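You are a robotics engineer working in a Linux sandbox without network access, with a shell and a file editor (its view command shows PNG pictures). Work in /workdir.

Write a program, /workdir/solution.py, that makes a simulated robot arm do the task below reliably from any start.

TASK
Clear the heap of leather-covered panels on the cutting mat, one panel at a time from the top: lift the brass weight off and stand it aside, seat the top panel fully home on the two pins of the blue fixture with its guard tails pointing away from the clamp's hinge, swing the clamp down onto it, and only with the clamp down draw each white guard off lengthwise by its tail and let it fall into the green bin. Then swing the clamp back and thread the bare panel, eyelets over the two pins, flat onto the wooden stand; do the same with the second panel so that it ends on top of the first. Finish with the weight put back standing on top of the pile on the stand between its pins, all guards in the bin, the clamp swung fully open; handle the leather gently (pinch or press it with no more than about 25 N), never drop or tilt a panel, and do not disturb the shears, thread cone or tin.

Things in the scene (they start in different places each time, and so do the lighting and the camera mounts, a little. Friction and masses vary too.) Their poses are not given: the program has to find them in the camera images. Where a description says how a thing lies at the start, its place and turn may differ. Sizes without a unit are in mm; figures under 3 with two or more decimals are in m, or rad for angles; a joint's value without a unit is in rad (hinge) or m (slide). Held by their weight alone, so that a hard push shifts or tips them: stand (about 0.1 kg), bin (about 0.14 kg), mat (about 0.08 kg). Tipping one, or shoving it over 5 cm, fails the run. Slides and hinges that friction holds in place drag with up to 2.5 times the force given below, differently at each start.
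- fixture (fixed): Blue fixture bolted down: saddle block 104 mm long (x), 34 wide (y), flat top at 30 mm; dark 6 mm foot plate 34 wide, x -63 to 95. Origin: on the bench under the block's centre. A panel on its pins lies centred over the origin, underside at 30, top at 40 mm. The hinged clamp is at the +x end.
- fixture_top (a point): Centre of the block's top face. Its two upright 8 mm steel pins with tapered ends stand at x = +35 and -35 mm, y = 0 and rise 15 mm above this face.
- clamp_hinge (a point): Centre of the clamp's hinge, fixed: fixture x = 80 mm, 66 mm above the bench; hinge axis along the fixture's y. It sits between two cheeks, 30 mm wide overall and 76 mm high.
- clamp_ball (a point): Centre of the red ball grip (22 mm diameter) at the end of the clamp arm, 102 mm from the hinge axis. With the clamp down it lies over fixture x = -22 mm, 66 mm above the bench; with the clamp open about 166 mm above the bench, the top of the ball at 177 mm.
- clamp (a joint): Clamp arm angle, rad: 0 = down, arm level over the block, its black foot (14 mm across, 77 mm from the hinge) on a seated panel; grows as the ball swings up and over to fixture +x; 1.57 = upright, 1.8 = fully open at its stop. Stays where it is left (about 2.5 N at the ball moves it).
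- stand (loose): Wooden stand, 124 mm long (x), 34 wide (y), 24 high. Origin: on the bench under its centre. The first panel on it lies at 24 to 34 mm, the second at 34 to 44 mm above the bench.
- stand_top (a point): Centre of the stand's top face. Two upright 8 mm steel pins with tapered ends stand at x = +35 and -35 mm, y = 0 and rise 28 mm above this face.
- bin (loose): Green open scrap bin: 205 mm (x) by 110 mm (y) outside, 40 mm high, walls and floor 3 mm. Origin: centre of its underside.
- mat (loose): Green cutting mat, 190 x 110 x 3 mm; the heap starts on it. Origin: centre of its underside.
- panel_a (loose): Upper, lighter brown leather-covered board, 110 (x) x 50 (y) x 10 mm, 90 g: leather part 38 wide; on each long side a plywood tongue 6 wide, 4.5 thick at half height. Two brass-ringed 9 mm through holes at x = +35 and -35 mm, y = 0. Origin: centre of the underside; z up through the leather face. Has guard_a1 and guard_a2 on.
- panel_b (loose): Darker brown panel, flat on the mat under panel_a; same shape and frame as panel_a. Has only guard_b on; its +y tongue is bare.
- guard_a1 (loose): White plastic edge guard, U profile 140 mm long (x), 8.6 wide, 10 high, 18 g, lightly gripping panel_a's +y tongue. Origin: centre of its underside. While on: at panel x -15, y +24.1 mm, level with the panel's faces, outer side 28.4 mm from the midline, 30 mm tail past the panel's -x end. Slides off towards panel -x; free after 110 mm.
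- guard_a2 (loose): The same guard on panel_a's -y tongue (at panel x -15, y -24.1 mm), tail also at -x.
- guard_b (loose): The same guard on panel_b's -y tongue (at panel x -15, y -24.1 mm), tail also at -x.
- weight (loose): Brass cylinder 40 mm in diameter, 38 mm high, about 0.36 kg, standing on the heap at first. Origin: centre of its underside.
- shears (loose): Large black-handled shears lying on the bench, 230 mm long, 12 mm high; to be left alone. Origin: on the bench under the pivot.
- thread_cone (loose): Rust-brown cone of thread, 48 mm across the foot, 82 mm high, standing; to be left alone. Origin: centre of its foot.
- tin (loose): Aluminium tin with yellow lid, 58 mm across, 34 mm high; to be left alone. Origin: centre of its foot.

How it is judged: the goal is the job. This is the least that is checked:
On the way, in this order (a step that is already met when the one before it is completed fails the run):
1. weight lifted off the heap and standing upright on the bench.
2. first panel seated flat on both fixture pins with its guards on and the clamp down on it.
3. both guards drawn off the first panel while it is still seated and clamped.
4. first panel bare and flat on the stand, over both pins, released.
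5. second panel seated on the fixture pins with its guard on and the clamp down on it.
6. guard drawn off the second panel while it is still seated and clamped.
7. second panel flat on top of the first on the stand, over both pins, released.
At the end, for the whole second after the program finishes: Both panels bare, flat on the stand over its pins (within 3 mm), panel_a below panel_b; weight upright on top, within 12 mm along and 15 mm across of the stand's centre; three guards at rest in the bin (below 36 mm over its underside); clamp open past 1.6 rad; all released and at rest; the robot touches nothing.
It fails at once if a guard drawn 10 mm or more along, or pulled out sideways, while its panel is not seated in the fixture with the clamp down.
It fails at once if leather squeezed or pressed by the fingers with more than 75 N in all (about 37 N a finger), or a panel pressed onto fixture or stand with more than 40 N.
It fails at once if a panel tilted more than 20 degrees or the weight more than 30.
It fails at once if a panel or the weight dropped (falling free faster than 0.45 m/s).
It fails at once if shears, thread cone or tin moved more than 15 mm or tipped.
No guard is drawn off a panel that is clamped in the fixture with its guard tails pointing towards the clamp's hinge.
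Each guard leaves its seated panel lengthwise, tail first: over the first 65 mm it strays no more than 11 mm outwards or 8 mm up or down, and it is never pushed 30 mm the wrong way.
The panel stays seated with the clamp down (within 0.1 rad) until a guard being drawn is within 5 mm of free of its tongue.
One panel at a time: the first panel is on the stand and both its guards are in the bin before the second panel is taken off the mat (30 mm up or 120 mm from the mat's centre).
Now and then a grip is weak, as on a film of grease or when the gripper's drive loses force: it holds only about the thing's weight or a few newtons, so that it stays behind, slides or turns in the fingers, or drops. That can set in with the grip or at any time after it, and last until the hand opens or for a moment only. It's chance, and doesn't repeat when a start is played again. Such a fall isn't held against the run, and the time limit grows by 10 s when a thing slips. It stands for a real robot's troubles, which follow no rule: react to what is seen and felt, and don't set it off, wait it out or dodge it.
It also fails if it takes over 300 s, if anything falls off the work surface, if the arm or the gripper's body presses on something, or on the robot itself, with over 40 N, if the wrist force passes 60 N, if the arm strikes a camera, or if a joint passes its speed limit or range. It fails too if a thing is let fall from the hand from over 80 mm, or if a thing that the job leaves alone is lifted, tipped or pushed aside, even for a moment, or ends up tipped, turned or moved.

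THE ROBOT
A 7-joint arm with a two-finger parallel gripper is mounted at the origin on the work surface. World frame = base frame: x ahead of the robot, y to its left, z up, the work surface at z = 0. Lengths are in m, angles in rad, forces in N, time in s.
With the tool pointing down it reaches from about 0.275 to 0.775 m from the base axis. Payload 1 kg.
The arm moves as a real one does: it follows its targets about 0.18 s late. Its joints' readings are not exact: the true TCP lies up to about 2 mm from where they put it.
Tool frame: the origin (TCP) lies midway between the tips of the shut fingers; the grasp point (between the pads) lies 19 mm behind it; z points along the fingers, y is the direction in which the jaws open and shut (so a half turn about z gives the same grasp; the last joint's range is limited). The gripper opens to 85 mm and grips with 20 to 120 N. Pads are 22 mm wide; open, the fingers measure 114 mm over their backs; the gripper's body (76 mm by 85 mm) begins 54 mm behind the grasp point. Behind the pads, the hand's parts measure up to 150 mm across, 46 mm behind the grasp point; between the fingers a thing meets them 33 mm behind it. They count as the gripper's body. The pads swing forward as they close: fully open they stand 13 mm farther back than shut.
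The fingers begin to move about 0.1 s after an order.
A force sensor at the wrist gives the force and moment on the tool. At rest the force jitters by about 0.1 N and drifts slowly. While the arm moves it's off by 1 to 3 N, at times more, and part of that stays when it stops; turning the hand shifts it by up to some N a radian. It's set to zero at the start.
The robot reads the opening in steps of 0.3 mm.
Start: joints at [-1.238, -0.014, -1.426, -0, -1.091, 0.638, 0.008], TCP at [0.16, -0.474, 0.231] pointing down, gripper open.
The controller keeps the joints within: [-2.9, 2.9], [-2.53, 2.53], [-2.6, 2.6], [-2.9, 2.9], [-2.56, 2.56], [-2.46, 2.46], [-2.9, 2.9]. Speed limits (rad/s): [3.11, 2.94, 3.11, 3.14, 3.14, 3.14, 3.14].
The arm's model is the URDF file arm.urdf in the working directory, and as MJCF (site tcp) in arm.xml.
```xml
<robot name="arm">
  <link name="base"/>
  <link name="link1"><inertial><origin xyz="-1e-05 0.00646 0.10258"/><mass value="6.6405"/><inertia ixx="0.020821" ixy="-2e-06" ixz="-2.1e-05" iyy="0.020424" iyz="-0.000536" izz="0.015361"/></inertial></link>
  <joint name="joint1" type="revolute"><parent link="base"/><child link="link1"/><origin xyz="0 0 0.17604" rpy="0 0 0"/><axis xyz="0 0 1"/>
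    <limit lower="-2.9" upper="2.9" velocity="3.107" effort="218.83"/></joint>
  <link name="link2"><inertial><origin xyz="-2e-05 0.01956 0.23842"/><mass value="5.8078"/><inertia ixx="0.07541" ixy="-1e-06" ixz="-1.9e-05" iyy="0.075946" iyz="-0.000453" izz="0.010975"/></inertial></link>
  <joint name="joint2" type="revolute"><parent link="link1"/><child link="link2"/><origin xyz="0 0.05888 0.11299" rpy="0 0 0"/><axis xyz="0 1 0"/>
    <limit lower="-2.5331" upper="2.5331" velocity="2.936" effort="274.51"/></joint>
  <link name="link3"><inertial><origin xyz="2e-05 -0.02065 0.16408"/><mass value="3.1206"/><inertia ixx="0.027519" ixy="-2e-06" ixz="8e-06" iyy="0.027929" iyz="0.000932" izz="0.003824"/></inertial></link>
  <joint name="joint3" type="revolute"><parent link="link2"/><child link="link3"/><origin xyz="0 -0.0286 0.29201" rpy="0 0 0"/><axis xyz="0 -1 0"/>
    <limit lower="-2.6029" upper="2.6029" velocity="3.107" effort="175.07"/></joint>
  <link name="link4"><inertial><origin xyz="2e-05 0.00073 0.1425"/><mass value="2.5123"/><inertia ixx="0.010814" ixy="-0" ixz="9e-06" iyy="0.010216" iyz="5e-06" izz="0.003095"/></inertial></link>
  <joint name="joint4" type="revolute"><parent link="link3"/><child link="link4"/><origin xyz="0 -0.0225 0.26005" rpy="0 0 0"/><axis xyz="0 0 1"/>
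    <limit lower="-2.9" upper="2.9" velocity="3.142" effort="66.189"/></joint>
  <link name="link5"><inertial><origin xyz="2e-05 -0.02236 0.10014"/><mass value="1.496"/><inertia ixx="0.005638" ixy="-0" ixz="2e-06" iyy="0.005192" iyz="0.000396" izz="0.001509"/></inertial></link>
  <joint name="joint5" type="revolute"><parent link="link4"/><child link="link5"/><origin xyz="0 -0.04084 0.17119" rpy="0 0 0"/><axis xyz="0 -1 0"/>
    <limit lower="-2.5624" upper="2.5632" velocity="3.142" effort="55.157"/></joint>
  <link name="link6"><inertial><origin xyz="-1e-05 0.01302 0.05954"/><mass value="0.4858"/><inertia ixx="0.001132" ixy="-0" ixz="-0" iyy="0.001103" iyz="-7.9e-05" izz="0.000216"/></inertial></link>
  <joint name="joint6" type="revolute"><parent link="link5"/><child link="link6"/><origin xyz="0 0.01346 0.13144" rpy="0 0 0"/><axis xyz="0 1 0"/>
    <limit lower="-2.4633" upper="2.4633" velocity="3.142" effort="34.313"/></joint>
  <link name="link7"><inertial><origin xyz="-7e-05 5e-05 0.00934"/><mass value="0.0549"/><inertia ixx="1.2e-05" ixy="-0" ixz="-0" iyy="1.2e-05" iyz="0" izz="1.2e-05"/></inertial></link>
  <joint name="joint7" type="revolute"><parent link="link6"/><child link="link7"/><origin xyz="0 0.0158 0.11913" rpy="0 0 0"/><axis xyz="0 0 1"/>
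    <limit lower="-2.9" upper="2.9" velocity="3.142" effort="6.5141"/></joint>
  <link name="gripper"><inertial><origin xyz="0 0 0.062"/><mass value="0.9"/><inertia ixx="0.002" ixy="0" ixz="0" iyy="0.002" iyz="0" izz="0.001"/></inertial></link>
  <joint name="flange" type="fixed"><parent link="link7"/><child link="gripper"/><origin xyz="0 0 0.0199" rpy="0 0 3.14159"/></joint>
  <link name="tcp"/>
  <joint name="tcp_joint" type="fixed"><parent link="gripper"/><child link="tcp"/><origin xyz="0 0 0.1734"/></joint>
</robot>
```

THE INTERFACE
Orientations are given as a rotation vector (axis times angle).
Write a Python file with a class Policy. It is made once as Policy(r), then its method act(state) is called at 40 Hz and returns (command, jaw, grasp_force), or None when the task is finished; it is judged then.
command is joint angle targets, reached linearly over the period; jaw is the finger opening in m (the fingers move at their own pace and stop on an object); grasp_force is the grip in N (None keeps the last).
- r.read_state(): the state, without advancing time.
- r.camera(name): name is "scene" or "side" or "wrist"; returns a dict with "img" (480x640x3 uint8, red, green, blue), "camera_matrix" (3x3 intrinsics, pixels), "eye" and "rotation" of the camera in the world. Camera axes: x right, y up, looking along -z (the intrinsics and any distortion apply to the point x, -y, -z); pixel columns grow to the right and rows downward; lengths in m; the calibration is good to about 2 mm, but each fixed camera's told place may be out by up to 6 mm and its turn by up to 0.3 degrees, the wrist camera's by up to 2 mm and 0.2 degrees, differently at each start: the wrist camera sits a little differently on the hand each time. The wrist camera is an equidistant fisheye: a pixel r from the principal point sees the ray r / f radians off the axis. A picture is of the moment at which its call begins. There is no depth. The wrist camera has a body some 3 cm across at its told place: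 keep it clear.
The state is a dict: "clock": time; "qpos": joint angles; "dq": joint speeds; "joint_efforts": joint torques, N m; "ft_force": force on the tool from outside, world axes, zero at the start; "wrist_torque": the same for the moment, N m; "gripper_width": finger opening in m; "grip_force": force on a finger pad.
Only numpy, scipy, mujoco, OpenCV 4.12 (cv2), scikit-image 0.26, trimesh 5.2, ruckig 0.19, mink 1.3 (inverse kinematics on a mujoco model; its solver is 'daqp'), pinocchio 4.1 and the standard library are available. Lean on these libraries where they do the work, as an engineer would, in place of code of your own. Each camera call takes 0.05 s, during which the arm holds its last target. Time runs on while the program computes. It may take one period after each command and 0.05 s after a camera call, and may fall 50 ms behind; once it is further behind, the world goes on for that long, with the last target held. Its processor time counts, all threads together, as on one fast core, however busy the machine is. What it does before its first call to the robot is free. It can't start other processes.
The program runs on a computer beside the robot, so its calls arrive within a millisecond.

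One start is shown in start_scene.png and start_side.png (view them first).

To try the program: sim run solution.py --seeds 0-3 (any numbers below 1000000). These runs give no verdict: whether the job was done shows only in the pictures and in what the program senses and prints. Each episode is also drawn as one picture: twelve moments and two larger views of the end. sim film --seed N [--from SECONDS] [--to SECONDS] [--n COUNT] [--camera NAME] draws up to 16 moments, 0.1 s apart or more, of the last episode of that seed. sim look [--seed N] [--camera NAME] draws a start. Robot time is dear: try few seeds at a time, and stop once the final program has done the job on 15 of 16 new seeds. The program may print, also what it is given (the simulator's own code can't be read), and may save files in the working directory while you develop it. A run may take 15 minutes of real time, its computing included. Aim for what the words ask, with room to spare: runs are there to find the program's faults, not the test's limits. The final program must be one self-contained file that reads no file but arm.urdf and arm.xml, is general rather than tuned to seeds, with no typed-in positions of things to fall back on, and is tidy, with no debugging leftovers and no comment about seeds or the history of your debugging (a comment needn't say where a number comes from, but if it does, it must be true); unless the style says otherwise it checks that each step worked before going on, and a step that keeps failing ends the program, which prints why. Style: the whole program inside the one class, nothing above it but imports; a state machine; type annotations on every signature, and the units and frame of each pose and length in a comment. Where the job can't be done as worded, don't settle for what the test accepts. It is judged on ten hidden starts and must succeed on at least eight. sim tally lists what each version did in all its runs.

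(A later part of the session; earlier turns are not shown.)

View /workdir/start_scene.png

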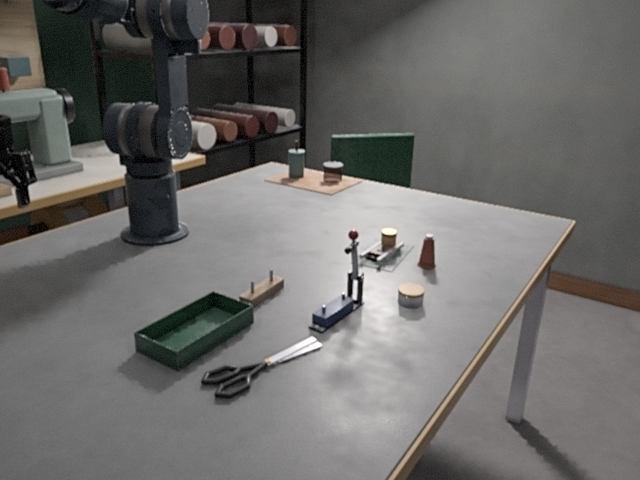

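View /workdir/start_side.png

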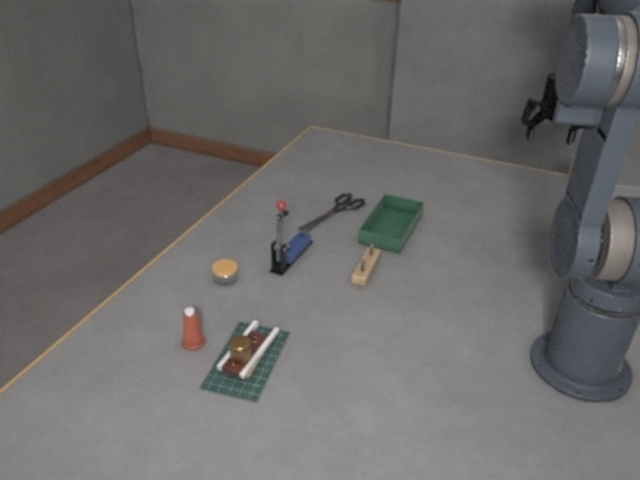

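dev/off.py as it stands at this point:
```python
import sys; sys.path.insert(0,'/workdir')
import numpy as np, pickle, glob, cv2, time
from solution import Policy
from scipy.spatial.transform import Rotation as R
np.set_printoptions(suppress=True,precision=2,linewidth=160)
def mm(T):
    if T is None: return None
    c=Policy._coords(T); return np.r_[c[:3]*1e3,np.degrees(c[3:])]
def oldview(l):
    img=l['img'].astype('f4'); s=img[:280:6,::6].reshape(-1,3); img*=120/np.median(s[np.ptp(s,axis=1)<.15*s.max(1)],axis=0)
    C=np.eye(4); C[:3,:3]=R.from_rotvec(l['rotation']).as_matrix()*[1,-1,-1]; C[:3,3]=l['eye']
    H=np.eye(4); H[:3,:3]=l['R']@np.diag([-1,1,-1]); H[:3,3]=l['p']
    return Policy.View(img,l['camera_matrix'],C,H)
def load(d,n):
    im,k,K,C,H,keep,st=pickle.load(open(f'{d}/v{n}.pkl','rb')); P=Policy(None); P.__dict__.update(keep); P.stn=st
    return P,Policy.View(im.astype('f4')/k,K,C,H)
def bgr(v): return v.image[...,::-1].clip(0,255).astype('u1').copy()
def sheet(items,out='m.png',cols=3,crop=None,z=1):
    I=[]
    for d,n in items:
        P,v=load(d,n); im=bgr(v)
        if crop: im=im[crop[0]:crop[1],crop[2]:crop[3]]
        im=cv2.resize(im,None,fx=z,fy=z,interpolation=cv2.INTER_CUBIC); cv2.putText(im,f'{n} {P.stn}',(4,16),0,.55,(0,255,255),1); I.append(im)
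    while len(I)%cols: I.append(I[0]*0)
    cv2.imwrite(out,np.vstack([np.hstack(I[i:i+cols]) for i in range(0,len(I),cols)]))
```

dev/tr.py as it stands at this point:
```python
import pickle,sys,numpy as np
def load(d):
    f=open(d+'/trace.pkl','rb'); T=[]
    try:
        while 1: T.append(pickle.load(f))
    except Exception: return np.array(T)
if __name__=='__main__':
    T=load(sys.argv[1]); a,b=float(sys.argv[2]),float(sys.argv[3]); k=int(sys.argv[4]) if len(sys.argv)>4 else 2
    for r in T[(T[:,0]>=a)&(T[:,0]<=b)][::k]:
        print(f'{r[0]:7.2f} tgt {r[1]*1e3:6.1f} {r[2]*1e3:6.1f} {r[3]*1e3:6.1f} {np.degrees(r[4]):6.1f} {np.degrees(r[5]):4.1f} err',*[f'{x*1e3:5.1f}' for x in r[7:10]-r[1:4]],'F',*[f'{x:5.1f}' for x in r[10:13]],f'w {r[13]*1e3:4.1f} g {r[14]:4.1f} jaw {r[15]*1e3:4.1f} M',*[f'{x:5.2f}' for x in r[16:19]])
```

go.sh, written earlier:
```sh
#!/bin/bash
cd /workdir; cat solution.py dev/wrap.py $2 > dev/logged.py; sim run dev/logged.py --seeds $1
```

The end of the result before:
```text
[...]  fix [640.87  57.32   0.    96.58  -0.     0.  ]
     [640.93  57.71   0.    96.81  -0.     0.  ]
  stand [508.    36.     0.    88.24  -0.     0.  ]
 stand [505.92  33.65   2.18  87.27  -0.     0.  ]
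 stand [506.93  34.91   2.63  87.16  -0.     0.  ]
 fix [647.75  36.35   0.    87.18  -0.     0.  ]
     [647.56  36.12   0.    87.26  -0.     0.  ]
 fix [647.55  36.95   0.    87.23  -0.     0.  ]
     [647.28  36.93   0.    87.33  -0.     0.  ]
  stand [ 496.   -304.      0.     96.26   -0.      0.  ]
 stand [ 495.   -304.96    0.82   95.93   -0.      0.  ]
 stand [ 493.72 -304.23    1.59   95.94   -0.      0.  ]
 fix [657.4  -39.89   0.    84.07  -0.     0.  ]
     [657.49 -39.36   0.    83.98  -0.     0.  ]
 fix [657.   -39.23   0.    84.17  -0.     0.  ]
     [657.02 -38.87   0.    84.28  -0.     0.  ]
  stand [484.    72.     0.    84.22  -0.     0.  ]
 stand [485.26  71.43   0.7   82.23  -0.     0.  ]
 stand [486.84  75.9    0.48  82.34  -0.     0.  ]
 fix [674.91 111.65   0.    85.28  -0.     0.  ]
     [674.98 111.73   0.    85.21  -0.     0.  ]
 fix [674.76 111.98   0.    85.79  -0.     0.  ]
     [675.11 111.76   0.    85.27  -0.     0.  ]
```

```bash
cd /workdir; time dev/go.sh 2,4,8,12; cat > dev/lg.sh <<'E'
#!/bin/bash
for d in $(ls -dt /workdir/data/r* | head -$1); do echo $d; grep -E "${2:-shift|held|thread|_find_panel|clamp_angle|back_off|white|loose}" $d/log.txt | sed 's/_find_//; s/  */ /g' | awk '/clamp_angle/{printf "%s cl %.2f | ",$1,$4; next}{printf "%s | ",$0}'; echo; done
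E
chmod +x dev/lg.sh; dev/lg.sh 4
```

```text
seed 2: stopped at 63.95 s: the force at the wrist passed 60 N (63.95 s, 2.07 s of it while the program computed)
  peaks (forces smoothed over 0.04 s; joint_speed as a share of its limit): {'wrist_N': 67.04, 'joint_speed': 0.89}
  printed:
    data/r222131341_15615
    42.5 s: the panel caught on a pin.
    44.0 s: the panel caught on a pin.
    45.8 s: the panel caught on a pin.
    47.5 s: the panel caught on a pin.
    49.0 s: the panel caught on a pin.
    50.8 s: the panel caught on a pin.
    51.0 s, PANEL_TO_FIXTURE: the panel does not go over the pins.
    63.9 s, PANEL_TO_FIXTURE: the hand met something.
seed 4: ran (155.93 s, 0.88 s of it while the program computed)
  peaks (forces smoothed over 0.04 s; joint_speed as a share of its limit): {'wrist_N': 19.21, 'joint_speed': 0.93}
  printed:
    data/r222131339_15618
    Job done after 155 s.
seed 8: ran (108.1 s, 1.9 s of it while the program computed)
  peaks (forces smoothed over 0.04 s; joint_speed as a share of its limit): {'wrist_N': 29.43, 'joint_speed': 0.83}
  printed:
    data/r222131341_15620
    41.3 s: the panel caught on a pin.
    42.8 s: the panel caught on a pin.
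    45.2 s, PANEL_TO_FIXTURE: the grip was lost.
    55.1 s, PANEL_TO_FIXTURE: the panel is nowhere to be seen.
    65.2 s, PANEL_TO_FIXTURE: the panel is nowhere to be seen.
    75.2 s, PANEL_TO_FIXTURE: the panel is nowhere to be seen.
    85.2 s, PANEL_TO_FIXTURE: the panel is nowhere to be seen.
    95.2 s, PANEL_TO_FIXTURE: the panel is nowhere to be seen.
    105.8 s, PANEL_TO_FIXTURE: the panel is nowhere to be seen.
    Giving up: PANEL_TO_FIXTURE keeps failing: the panel is nowhere to be seen.
seed 12: ran (161.43 s, 1.28 s of it while the program computed)
  peaks (forces smoothed over 0.04 s; joint_speed as a share of its limit): {'wrist_N': 21.37, 'joint_speed': 0.84}
  printed:
    data/r222131662_15622
    66.7 s, DRAW_GUARD: the grip was lost.
    Job done after 160 s.
seed 2 drawn, picture: /workdir/pics/film_13_2.png
seed 4 drawn, picture: /workdir/pics/film_13_4.png
seed 8 drawn, picture: /workdir/pics/film_13_8.png
seed 12 drawn, picture: /workdir/pics/film_13_12.png
4 run
/workdir/data/r222131662_15622
 14.1 shift [ 1.34 0.29 -2.02] tip 1.57 | 16.0 cl 1.61 | 16.8 cl 1.61 | 21.2 cl 1.80 |  36.2 v13 panel [574. 299.1 13. 82.8 -0. 0. ] |  37.1 v14 panel [574.1 299.3 13. 82.9 -0. 0. ] |  42.2 v15 _held_panel [ 3.9 0.1 3.1 -0.1 0. 0. ] |  44.6 thread True [-0. -0. -0. 0. 0. -0.] [-1.4 0.2 5.4] |  46.2 v16 panel [645.3 2. 30. 82.6 -0. 0. ] | 47.8 cl 1.80 | 54.0 cl 0.01 |  62.7 white 1.13 |  66.7 == _back_off |  77.5 white 2.3 | 79.6 cl 0.02 | 86.1 cl 1.80 |  89.7 v28 panel [645.3 1.8 30. 82.2 -0. 0. ] |  94.1 v29 _held_panel [-0.3 0.1 4.2 -0.1 0. 0. ] |  97.5 thread True [-0.2 -0. -0.6 -0. 0. -0. ] [-1.6 1.2 5.9] |  99.2 v30 panel [ 501.3 -250.7 24.2 83.5 -0. 0. ] |  101.5 v31 panel [574.9 288.9 3. 85. -0. 0. ] |  102.3 v32 panel [574.9 288.9 3. 84.9 -0. 0. ] |  107.4 v33 _held_panel [ 1.9 1.7 2.5 -0.1 0. 0. ] |  109.8 thread True [ 0. -0. -0. -0. -0. -0.] [-1.6 0.3 4.9] |  111.5 v34 panel [645.3 2. 30. 82.6 -0. 0. ] | 113.1 cl 1.80 | 119.5 cl 0.01 |  128.6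 white 3.67 | 130.7 cl 0.02 | 137.2 cl 1.80 |  140.9 v43 panel [645.3 1.9 30. 82.4 -0. 0. ] |  145.2 v44 _held_panel [-0.1 0.1 4.2 -0.1 0. 0. ] |  147.9 thread True [-0.1 -0.1 -0.6 0. 0. -0. ] [-1.4 0.6 6.5] |  149.6 v45 panel [ 501.3 -250.6 34.2 83.5 -0. 0. ] | 
/workdir/data/r222131339_15618
 13.8 shift [0.96 0.15 1.27] tip 1.29 | 15.8 cl 0.91 | 16.6 cl 0.92 | 22.2 cl 1.80 |  37.1 v13 panel [480.9 391.9 13. 90.5 -0. 0. ] |  37.9 v14 panel [481. 391.9 13. 90.6 -0. 0. ] |  42.9 v15 _held_panel [ 3.5 0.4 3.1 0.1 -0. 0. ] |  45.3 thread True [-0.4 -0.2 -0. -0. 0. -0. ] [-1.1 0.1 5.4] |  47.0 v16 panel [601.7 114. 30. 80.6 -0. 0. ] | 48.6 cl 1.80 | 55.1 cl 0.03 |  63.6 white 1.21 |  73.0 white 2.43 | 75.0 cl 0.03 | 81.5 cl 1.80 |  85.1 v27 panel [601.7 113.5 30. 80.2 -0. 0. ] |  89.5 v28 _held_panel [-0.5 0.3 4.2 0.3 -0. 0. ] |  92.9 thread True [ 0. -0. -0.3 -0. -0. -0. ] [-1.8 0.5 8.6] |  94.6 v29 panel [ 429.2 -126.8 23.9 84.8 -0. 0. ] |  96.6 v30 panel [480.9 392.3 3. 94. -0. 0. ] |  97.5 v31 panel [480.9 392.2 3. 94. -0. 0. ] |  102.6 v32 _held_panel [ 1.5 1.9 2.5 0.1 -0. 0. ] |  105.0 thread True [-0.2 -0.1 -0. -0. -0. -0. ] [-1.1 -0.1 5.3] |  106.6 v33 panel [601.7 114.2 30. 80.6 -0. 0. ] | 108.2 cl 1.80 | 114.8 cl 0.02 |  123.8 white 3.66 | 125.8 cl 0.02 | 132.3 cl 1.80 |  135.9 v42 panel [601.7 113.6 30. 79.8 -0. 0. ] |  140.3 v43 _held_panel [-0.3 0.3 4.2 0.5 -0. 0. ] |  142.9 thread True [-0.1 -0. -0.3 -0. -0. -0. ] [-2.1 0.1 8.6] |  144.6 v44 panel [ 429.2 -126.5 33.9 84.9 -0. 0. ] | 
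/workdir/data/r222131341_15620
 13.9 shift [ 0.3 0.6 -1.64] tip 1.43 | 15.8 cl 1.20 | 16.4 cl 1.20 | 21.3 cl 1.80 |  35.3 v12 panel [436. 272.7 13. 92. -0. 0. ] |  40.2 v13 _held_panel [ 4. 0.1 3.1 -0.1 0. 0. ] |  41.5 thread False [ 0. -0.3 15.1 -0. -0. -0. ] [-3.4 -0.1 14. ] |  41.8 v14 _held_panel [ 4. 0.1 3.1 -0.1 0. 0. ] |  43.1 thread False [ 0. -0.3 14.8 0. 0. -0. ] [-5.4 1.3 25.5] |  43.3 v15 _held_panel [ 3.9 0.1 3.1 -0.1 0. 0. ] |  45.2 == _back_off |  47.3 v16 panel None |  48.5 v17 panel None |  49.7 v18 panel None |  51.1 v19 panel [608.1 57.2 11.5 96.9 -1.5 -0. ] |  52.5 v20 panel None |  53.8 v21 panel None |  55.1 v22 panel None |  55.1 == _back_off |  57.5 v23 panel None |  58.7 v24 panel None |  59.9 v25 panel None |  61.3 v26 panel [608.1 57.3 11.6 97.2 -2.6 0. ] |  62.6 v27 panel None |  63.9 v28 panel None |  65.2 v29 panel None |  65.2 == _back_off |  67.5 v30 panel None |  68.7 v31 panel None |  69.9 v32 panel None |  71.3 v33 panel [608.4 57.6 10.2 97.2 -3.1 0.2] |  72.7 v34 panel None |  73.9 v35 panel None |  75.2 v36 panel None |  75.2 == _back_off |  77.6 v37 panel None |  78.8 v38 panel None |  80.0 v39 panel None |  81.4 v40 panel [608.2 57.5 11. 97.1 -2.2 0. ] |  82.6 v41 panel None |  83.9 v42 panel None |  85.2 v43 panel None |  85.2 == _back_off |  87.6 v44 panel None |  88.8 v45 panel None |  90.0 v46 panel None |  91.3 v47 panel [608.2 57.5 10.9 97.2 -2.7 -0. ] |  92.7 v48 panel None |  93.9 v49 panel None |  95.2 v50 panel None |  95.2 == _back_off |  97.6 v51 panel None |  98.8 v52 panel None |  100.0 v53 panel None |  101.4 v54 panel [608.2 57.5 10.9 97. -2.4 0.2] |  103.0 v55 panel None |  104.2 v56 panel None |  105.8 v57 panel None |  105.8 == _back_off | 
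/workdir/data/r222131341_15615
 13.9 shift [-0.41 -0.36 -1.73] tip 1.35 | 15.8 cl 1.41 | 16.5 cl 1.42 | 20.9 cl 1.80 |  35.5 v13 panel [493.2 221.8 13. 68.9 -0. 0. ] |  36.5 v14 panel [493.3 222.1 13. 68.8 -0. 0. ] |  41.4 v15 _held_panel [ 3.8 0.1 3.1 -0. 0. 0. ] |  42.7 thread False [ 0.1 -0.2 14.8 -0. -0. -0. ] [-3.2 -0.1 15.4] |  43.0 v16 _held_panel [ 3.8 0.1 3.1 0. -0. 0. ] |  44.3 thread False [ 0.2 -0.2 14.5 0. -0. 0. ] [-5.1 0.3 26.9] |  44.5 v17 _held_panel [ 3.8 0.1 3.1 -0. 0. 0. ] |  46.0 thread False [-1.9 -0.1 14.1 -0. -0. 0.1] [-6. 0.7 29.4] |  46.3 v18 _held_panel [ 4. 0.2 3.1 0. -0. 0. ] |  47.8 thread False [ 1.6 -0.3 13.9 0.1 -0.1 -0. ] [-5.2 8. 24.8] |  48.0 v19 _held_panel [ 4. 0.2 3.1 0. -0. 0. ] |  49.3 thread False [-0.4 0.7 15. -0. -0. 0. ] [ 0. -0.3 -1.4] |  49.6 v20 _held_panel [ 4. 0.2 3.1 0. -0. 0. ] |  51.0 thread False [ 1. -1.3 14.6 0. -0. -0.1] [-0.9 0. 17.4] |  51.0 == _back_off |  54.0 v21 panel None |  55.1 v22 panel None |  56.4 v23 panel None |  58.3 v24 panel None |  59.6 v25 panel None |  61.1 v26 panel [627.8 5.2 9.9 80.1 -1.9 0. ] |  62.6 v27 panel [627.2 6.3 8.3 81.1 -3.4 -0. ] |  63.9 == _back_off | 

real	9m30.272s
user	0m0.068s
sys	0m0.014s
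```

```bash
cd /workdir; grep -h fit_fix data/r222131341_*/log.txt; cd dev; python -c "
from off import *
import os; os.chdir('..')
a='data/r222131341_15615';b='data/r222131341_15620'
sheet([(a,9),(a,15),(a,21),(b,9),(b,13),(b,16),(a,27),(b,19),(b,20)])"; cd ..; python dev/tr.py data/r222131341_15615 62.6 64 2;python dev/tr.py data/r222131341_15620 43.3 45.6 3
```

View /workdir/m.png

```text
  15.8   v6 _fit_fixture [588.3   9.2   0.   80.9  -0.    0. ]
  22.8   v9 _fit_fixture [589.2  12.7   0.   80.8  -0.    0. ]
  15.8   v6 _fit_fixture [640.8  56.4   0.   97.   -0.    0. ]
  23.2   v9 _fit_fixture [640.5  60.9   0.   96.6  -0.    0. ]
  62.84 tgt  627.3    2.3  100.0   80.1 -0.0 err   0.3  -0.1   0.2 F  -0.0  -0.1  -0.0 w 84.9 g  0.0 jaw 68.8 M  0.01 -0.00  0.00
  62.89 tgt  627.3    2.2   99.4   80.1 -0.0 err   0.2  -0.1   0.8 F  -0.0  -0.1   0.0 w 84.9 g  0.0 jaw 68.8 M  0.00 -0.00 -0.00
  62.94 tgt  627.2    2.1   97.1   80.1 -0.2 err   0.3   0.0   3.0 F   0.0   0.1  -0.0 w 82.6 g  0.0 jaw 68.8 M  0.00  0.00  0.00
  62.99 tgt  627.1    1.9   92.1   80.2 -0.5 err   0.5   0.4   7.5 F  -0.1  -0.0   0.3 w 76.0 g  0.0 jaw 68.8 M -0.02 -0.00  0.00
  63.04 tgt  627.0    1.6   84.8   80.4 -1.0 err   0.7   1.7  13.6 F   0.5   0.7   0.5 w 69.7 g  0.0 jaw 68.8 M  0.01 -0.00  0.00
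  63.09 tgt  626.8    1.2   76.1   80.6 -1.6 err   0.8   3.2  19.5 F  -0.2   0.1   0.9 w 68.8 g  0.0 jaw 68.8 M  0.02  0.02 -0.00
  63.14 tgt  626.6    0.7   67.4   80.7 -2.2 err   1.5   4.0  23.9 F   0.4   0.2   1.8 w 68.8 g  0.0 jaw 68.8 M  0.02  0.00  0.00
  63.19 tgt  626.4    0.4   59.5   80.9 -2.8 err   2.1   3.7  25.0 F  -0.2   0.1   0.7 w 68.8 g  0.0 jaw 68.8 M  0.00 -0.02 -0.00
  63.24 tgt  626.2    0.1   53.8   81.0 -3.2 err   1.6   2.9  22.0 F  -0.6  -0.4   0.6 w 68.8 g  0.0 jaw 68.8 M -0.01 -0.00 -0.00
  63.29 tgt  626.2   -0.0   50.9   81.1 -3.4 err   0.3   1.8  15.7 F  -1.0   0.0  -1.1 w 68.8 g  0.0 jaw 68.8 M -0.04  0.00 -0.00
  63.34 tgt  626.2   -0.1   49.9   81.1 -3.4 err  -1.3   0.7   8.6 F  -0.9  -0.2  -1.1 w 68.8 g  0.0 jaw 68.8 M -0.05  0.02  0.00
  63.39 tgt  626.2   -0.1   49.8   81.1 -3.4 err  -2.4  -0.0   3.1 F  -0.5  -0.7  -0.8 w 68.8 g  0.0 jaw 68.8 M -0.06  0.02  0.00
  63.44 tgt  626.2   -0.1   49.8   81.1 -3.4 err  -2.6  -0.4   0.3 F  -0.4  -0.6  -0.7 w 68.8 g  0.0 jaw 68.8 M -0.05  0.03  0.01
  63.49 tgt  626.2   -0.0   49.2   81.1 -3.4 err  -1.9  -0.4   0.3 F  -0.1  -0.2   0.1 w 68.8 g  0.0 jaw 68.8 M -0.05 -0.00  0.00
  63.54 tgt  626.2    0.1   46.9   81.1 -3.4 err  -1.1  -0.4   2.6 F   0.4   0.1   0.3 w 68.8 g  0.0 jaw 68.8 M -0.03  0.00 -0.00
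  63.59 tgt  626.2    0.3   42.8   81.1 -3.4 err  -0.2  -0.4   6.7 F  -0.0   0.1   0.8 w 68.8 g  0.0 jaw 68.8 M -0.03  0.02  0.00
  63.64 tgt  626.3    0.6   37.9   81.1 -3.4 err   1.0  -0.7  10.8 F   0.4  -0.2   0.9 w 68.8 g  0.0 jaw 68.8 M -0.03 -0.01 -0.00
  63.69 tgt  626.3    0.9   32.9   81.1 -3.4 err   1.9  -1.0  13.4 F   0.3   0.0   1.2 w 68.8 g  0.0 jaw 68.8 M -0.04 -0.01 -0.00
  63.74 tgt  626.4    1.2   27.9   81.1 -3.4 err   2.0  -1.2  14.2 F   0.4   0.2   0.2 w 68.8 g  0.0 jaw 68.8 M -0.03 -0.01 -0.00
  63.79 tgt  626.4    1.5   22.9   81.1 -3.4 err   1.4  -1.5  13.9 F  -0.1   0.3  -0.2 w 68.8 g  0.0 jaw 68.8 M -0.03  0.01 -0.00
  63.84 tgt  626.4    1.8   17.9   81.1 -3.4 err   0.5  -1.7  13.0 F  -0.3   0.4  -0.0 w 68.8 g  0.0 jaw 68.8 M -0.04  0.01  0.00
  63.89 tgt  626.5    2.1   13.0   81.1 -3.4 err  -0.1  -2.0  12.2 F  -0.1   0.5  -0.0 w 68.8 g  0.0 jaw 68.8 M -0.03  0.01 -0.00
  63.94 tgt  626.1    0.2   22.6   81.1 -3.4 err   0.0   0.0  -0.4 F -10.8  -4.1 104.3 w 68.8 g 50.9 jaw 68.8 M  0.62  5.88  0.33
  43.31 tgt  641.1   57.0   44.9   96.7  0.0 err   0.3   0.1  -3.2 F  -4.2   1.2  25.1 w 55.3 g 24.9 jaw  0.0 M  0.21  0.81 -0.02
  43.43 tgt  641.0   57.5   44.9   96.7  0.0 err   0.3  -0.5  -3.2 F  -4.0   1.3  25.0 w 55.3 g 24.9 jaw  0.0 M  0.22  0.78 -0.01
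  43.51 tgt  640.9   59.0   44.9   96.7  0.0 err   0.5  -1.9  -3.2 F  -4.1  -1.0  25.1 w 55.3 g 24.9 jaw  0.0 M -0.23  0.74 -0.03
  43.58 tgt  640.9   59.1   44.9   96.7  0.0 err   0.5  -1.9  -3.2 F  -3.6  -4.4  24.9 w 55.3 g 24.8 jaw  0.0 M -0.84  0.71 -0.07
  43.66 tgt  640.9   59.1   44.9   96.7  0.0 err   0.5  -1.9  -3.2 F  -3.7  -5.5  25.0 w 55.3 g 24.8 jaw  0.0 M -1.03  0.71 -0.08
  43.73 tgt  640.9   59.1   44.9   96.7  0.0 err   0.5  -1.9  -3.2 F  -3.8  -5.6  24.5 w 55.3 g 24.8 jaw  0.0 M -1.06  0.70 -0.07
  43.81 tgt  640.9   59.1   43.8   96.7  0.0 err   0.5  -1.9  -2.1 F  -3.8  -5.6  24.8 w 55.3 g 24.8 jaw  0.0 M -1.05  0.71 -0.06
  43.88 tgt  640.9   59.1   42.8   96.7  0.0 err   0.5  -1.9  -1.1 F  -3.7  -5.5  24.9 w 55.3 g 24.8 jaw  0.0 M -1.05  0.70 -0.06
  43.96 tgt  640.9   59.1   41.7   96.7  0.0 err   0.5  -1.9  -0.0 F  -3.7  -5.7  24.6 w 55.3 g 24.8 jaw  0.0 M -1.06  0.71 -0.06
  44.03 tgt  640.9   59.1   40.7   96.7  0.0 err   0.5  -1.9   1.0 F  -3.6  -5.5  24.9 w 55.3 g 24.8 jaw  0.0 M -1.05  0.70 -0.07
  44.11 tgt  640.9   59.1   39.6   96.7  0.0 err   0.5  -1.9   2.1 F  -3.8  -5.5  24.7 w 55.3 g 24.8 jaw  0.0 M -1.05  0.71 -0.06
  44.18 tgt  640.9   59.1   38.6   96.7  0.0 err   0.5  -1.9   3.1 F  -3.7  -5.6  24.6 w 55.3 g 24.8 jaw  0.0 M -1.06  0.71 -0.06
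  44.26 tgt  640.9   59.1   37.5   96.7  0.0 err   0.5  -1.9   4.2 F  -4.9  -5.8  24.9 w 55.3 g 24.8 jaw  0.0 M -1.07  0.94 -0.06
  44.33 tgt  640.9   59.1   36.5   96.7  0.0 err   0.6  -1.9   5.2 F  -6.6  -5.9  25.5 w 55.3 g 24.8 jaw  0.0 M -1.11  1.28 -0.06
  44.41 tgt  640.8   59.1   35.4   96.7  0.0 err   0.6  -1.9   6.1 F  -8.2  -5.2  27.6 w 55.3 g 25.1 jaw  0.0 M -1.01  1.52 -0.03
  44.48 tgt  640.7   59.1   34.4   96.7  0.0 err   0.6  -1.9   6.5 F  -8.6  -4.8  29.1 w 55.3 g 25.6 jaw  0.0 M -0.91  1.59  0.05
  44.56 tgt  640.7   59.1   33.3   96.7  0.0 err   0.4  -1.8   6.3 F  -8.2  -5.8  24.2 w 55.3 g 25.6 jaw  0.0 M -1.11  1.67  0.08
  44.63 tgt  640.6   59.1   32.3   96.7  0.0 err   0.4  -1.8   6.1 F  -7.7  -4.0  29.0 w 55.3 g 25.7 jaw  0.0 M -0.81  1.42  0.01
  44.71 tgt  640.5   59.1   31.2   96.7  0.0 err   0.2  -1.7   6.0 F  -8.1  -4.7  24.0 w 55.3 g 23.2 jaw  0.0 M -0.91  1.62  0.05
  44.78 tgt  640.5   59.1   30.2   96.7  0.0 err  -0.0  -1.7   5.6 F  -7.7  -4.6  17.4 w 55.3 g 18.7 jaw  0.0 M -0.84  1.48  0.06
  44.86 tgt  640.4   59.1   29.1   96.7  0.0 err  -0.4  -1.8   4.5 F  -7.2  -4.0  15.6 w 54.9 g 19.3 jaw  0.0 M -0.77  1.20  0.06
  44.93 tgt  640.4   59.1   28.6   96.7  0.0 err  -0.8  -1.8   3.1 F  -5.4  -4.0  11.5 w 54.0 g 17.6 jaw  0.0 M -0.67  1.01  0.05
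  45.01 tgt  640.4   59.1   28.3   96.7  0.0 err  -1.2  -1.9   2.1 F  -5.6  -3.8  11.6 w 53.3 g 19.2 jaw  0.0 M -0.67  0.97  0.04
  45.08 tgt  640.4   59.1   27.9   96.7  0.0 err  -1.3  -1.9   1.7 F  -5.6  -3.6   9.6 w 52.6 g 18.5 jaw  0.0 M -0.63  0.98  0.05
  45.16 tgt  640.4   59.1   27.5   96.7  0.0 err  -1.4  -1.9   1.6 F  -5.5  -3.7   9.4 w 52.3 g 19.5 jaw  0.0 M -0.64  0.95  0.05
  45.23 tgt  640.4   59.1   27.5   96.7  0.0 err  -1.6  -1.9   1.1 F  -5.6  -4.1   7.1 w 52.0 g 19.6 jaw 55.3 M -0.70  0.99  0.04
  45.31 tgt  640.4   59.1   27.5   96.7  0.0 err  -1.2  -1.7   0.6 F  -1.1   0.1   0.0 w 54.0 g  0.0 jaw 55.3 M  0.01  0.07  0.01
  45.38 tgt  640.4   59.1   27.5   96.7  0.0 err   0.4  -1.2   0.2 F  -0.1   0.3   0.2 w 55.3 g  0.0 jaw 55.3 M  0.01  0.01  0.01
  45.46 tgt  640.4   59.1   27.5   96.7  0.0 err   0.2  -1.1  -0.1 F  -1.2  -0.6  -0.3 w 55.3 g  0.6 jaw 55.3 M -0.13  0.21  0.02
  45.53 tgt  640.4   59.1   27.5   96.7  0.0 err   0.1  -1.1  -0.2 F  -1.2  -0.8  -0.1 w 55.3 g  0.5 jaw 80.3 M -0.13  0.19  0.01
```

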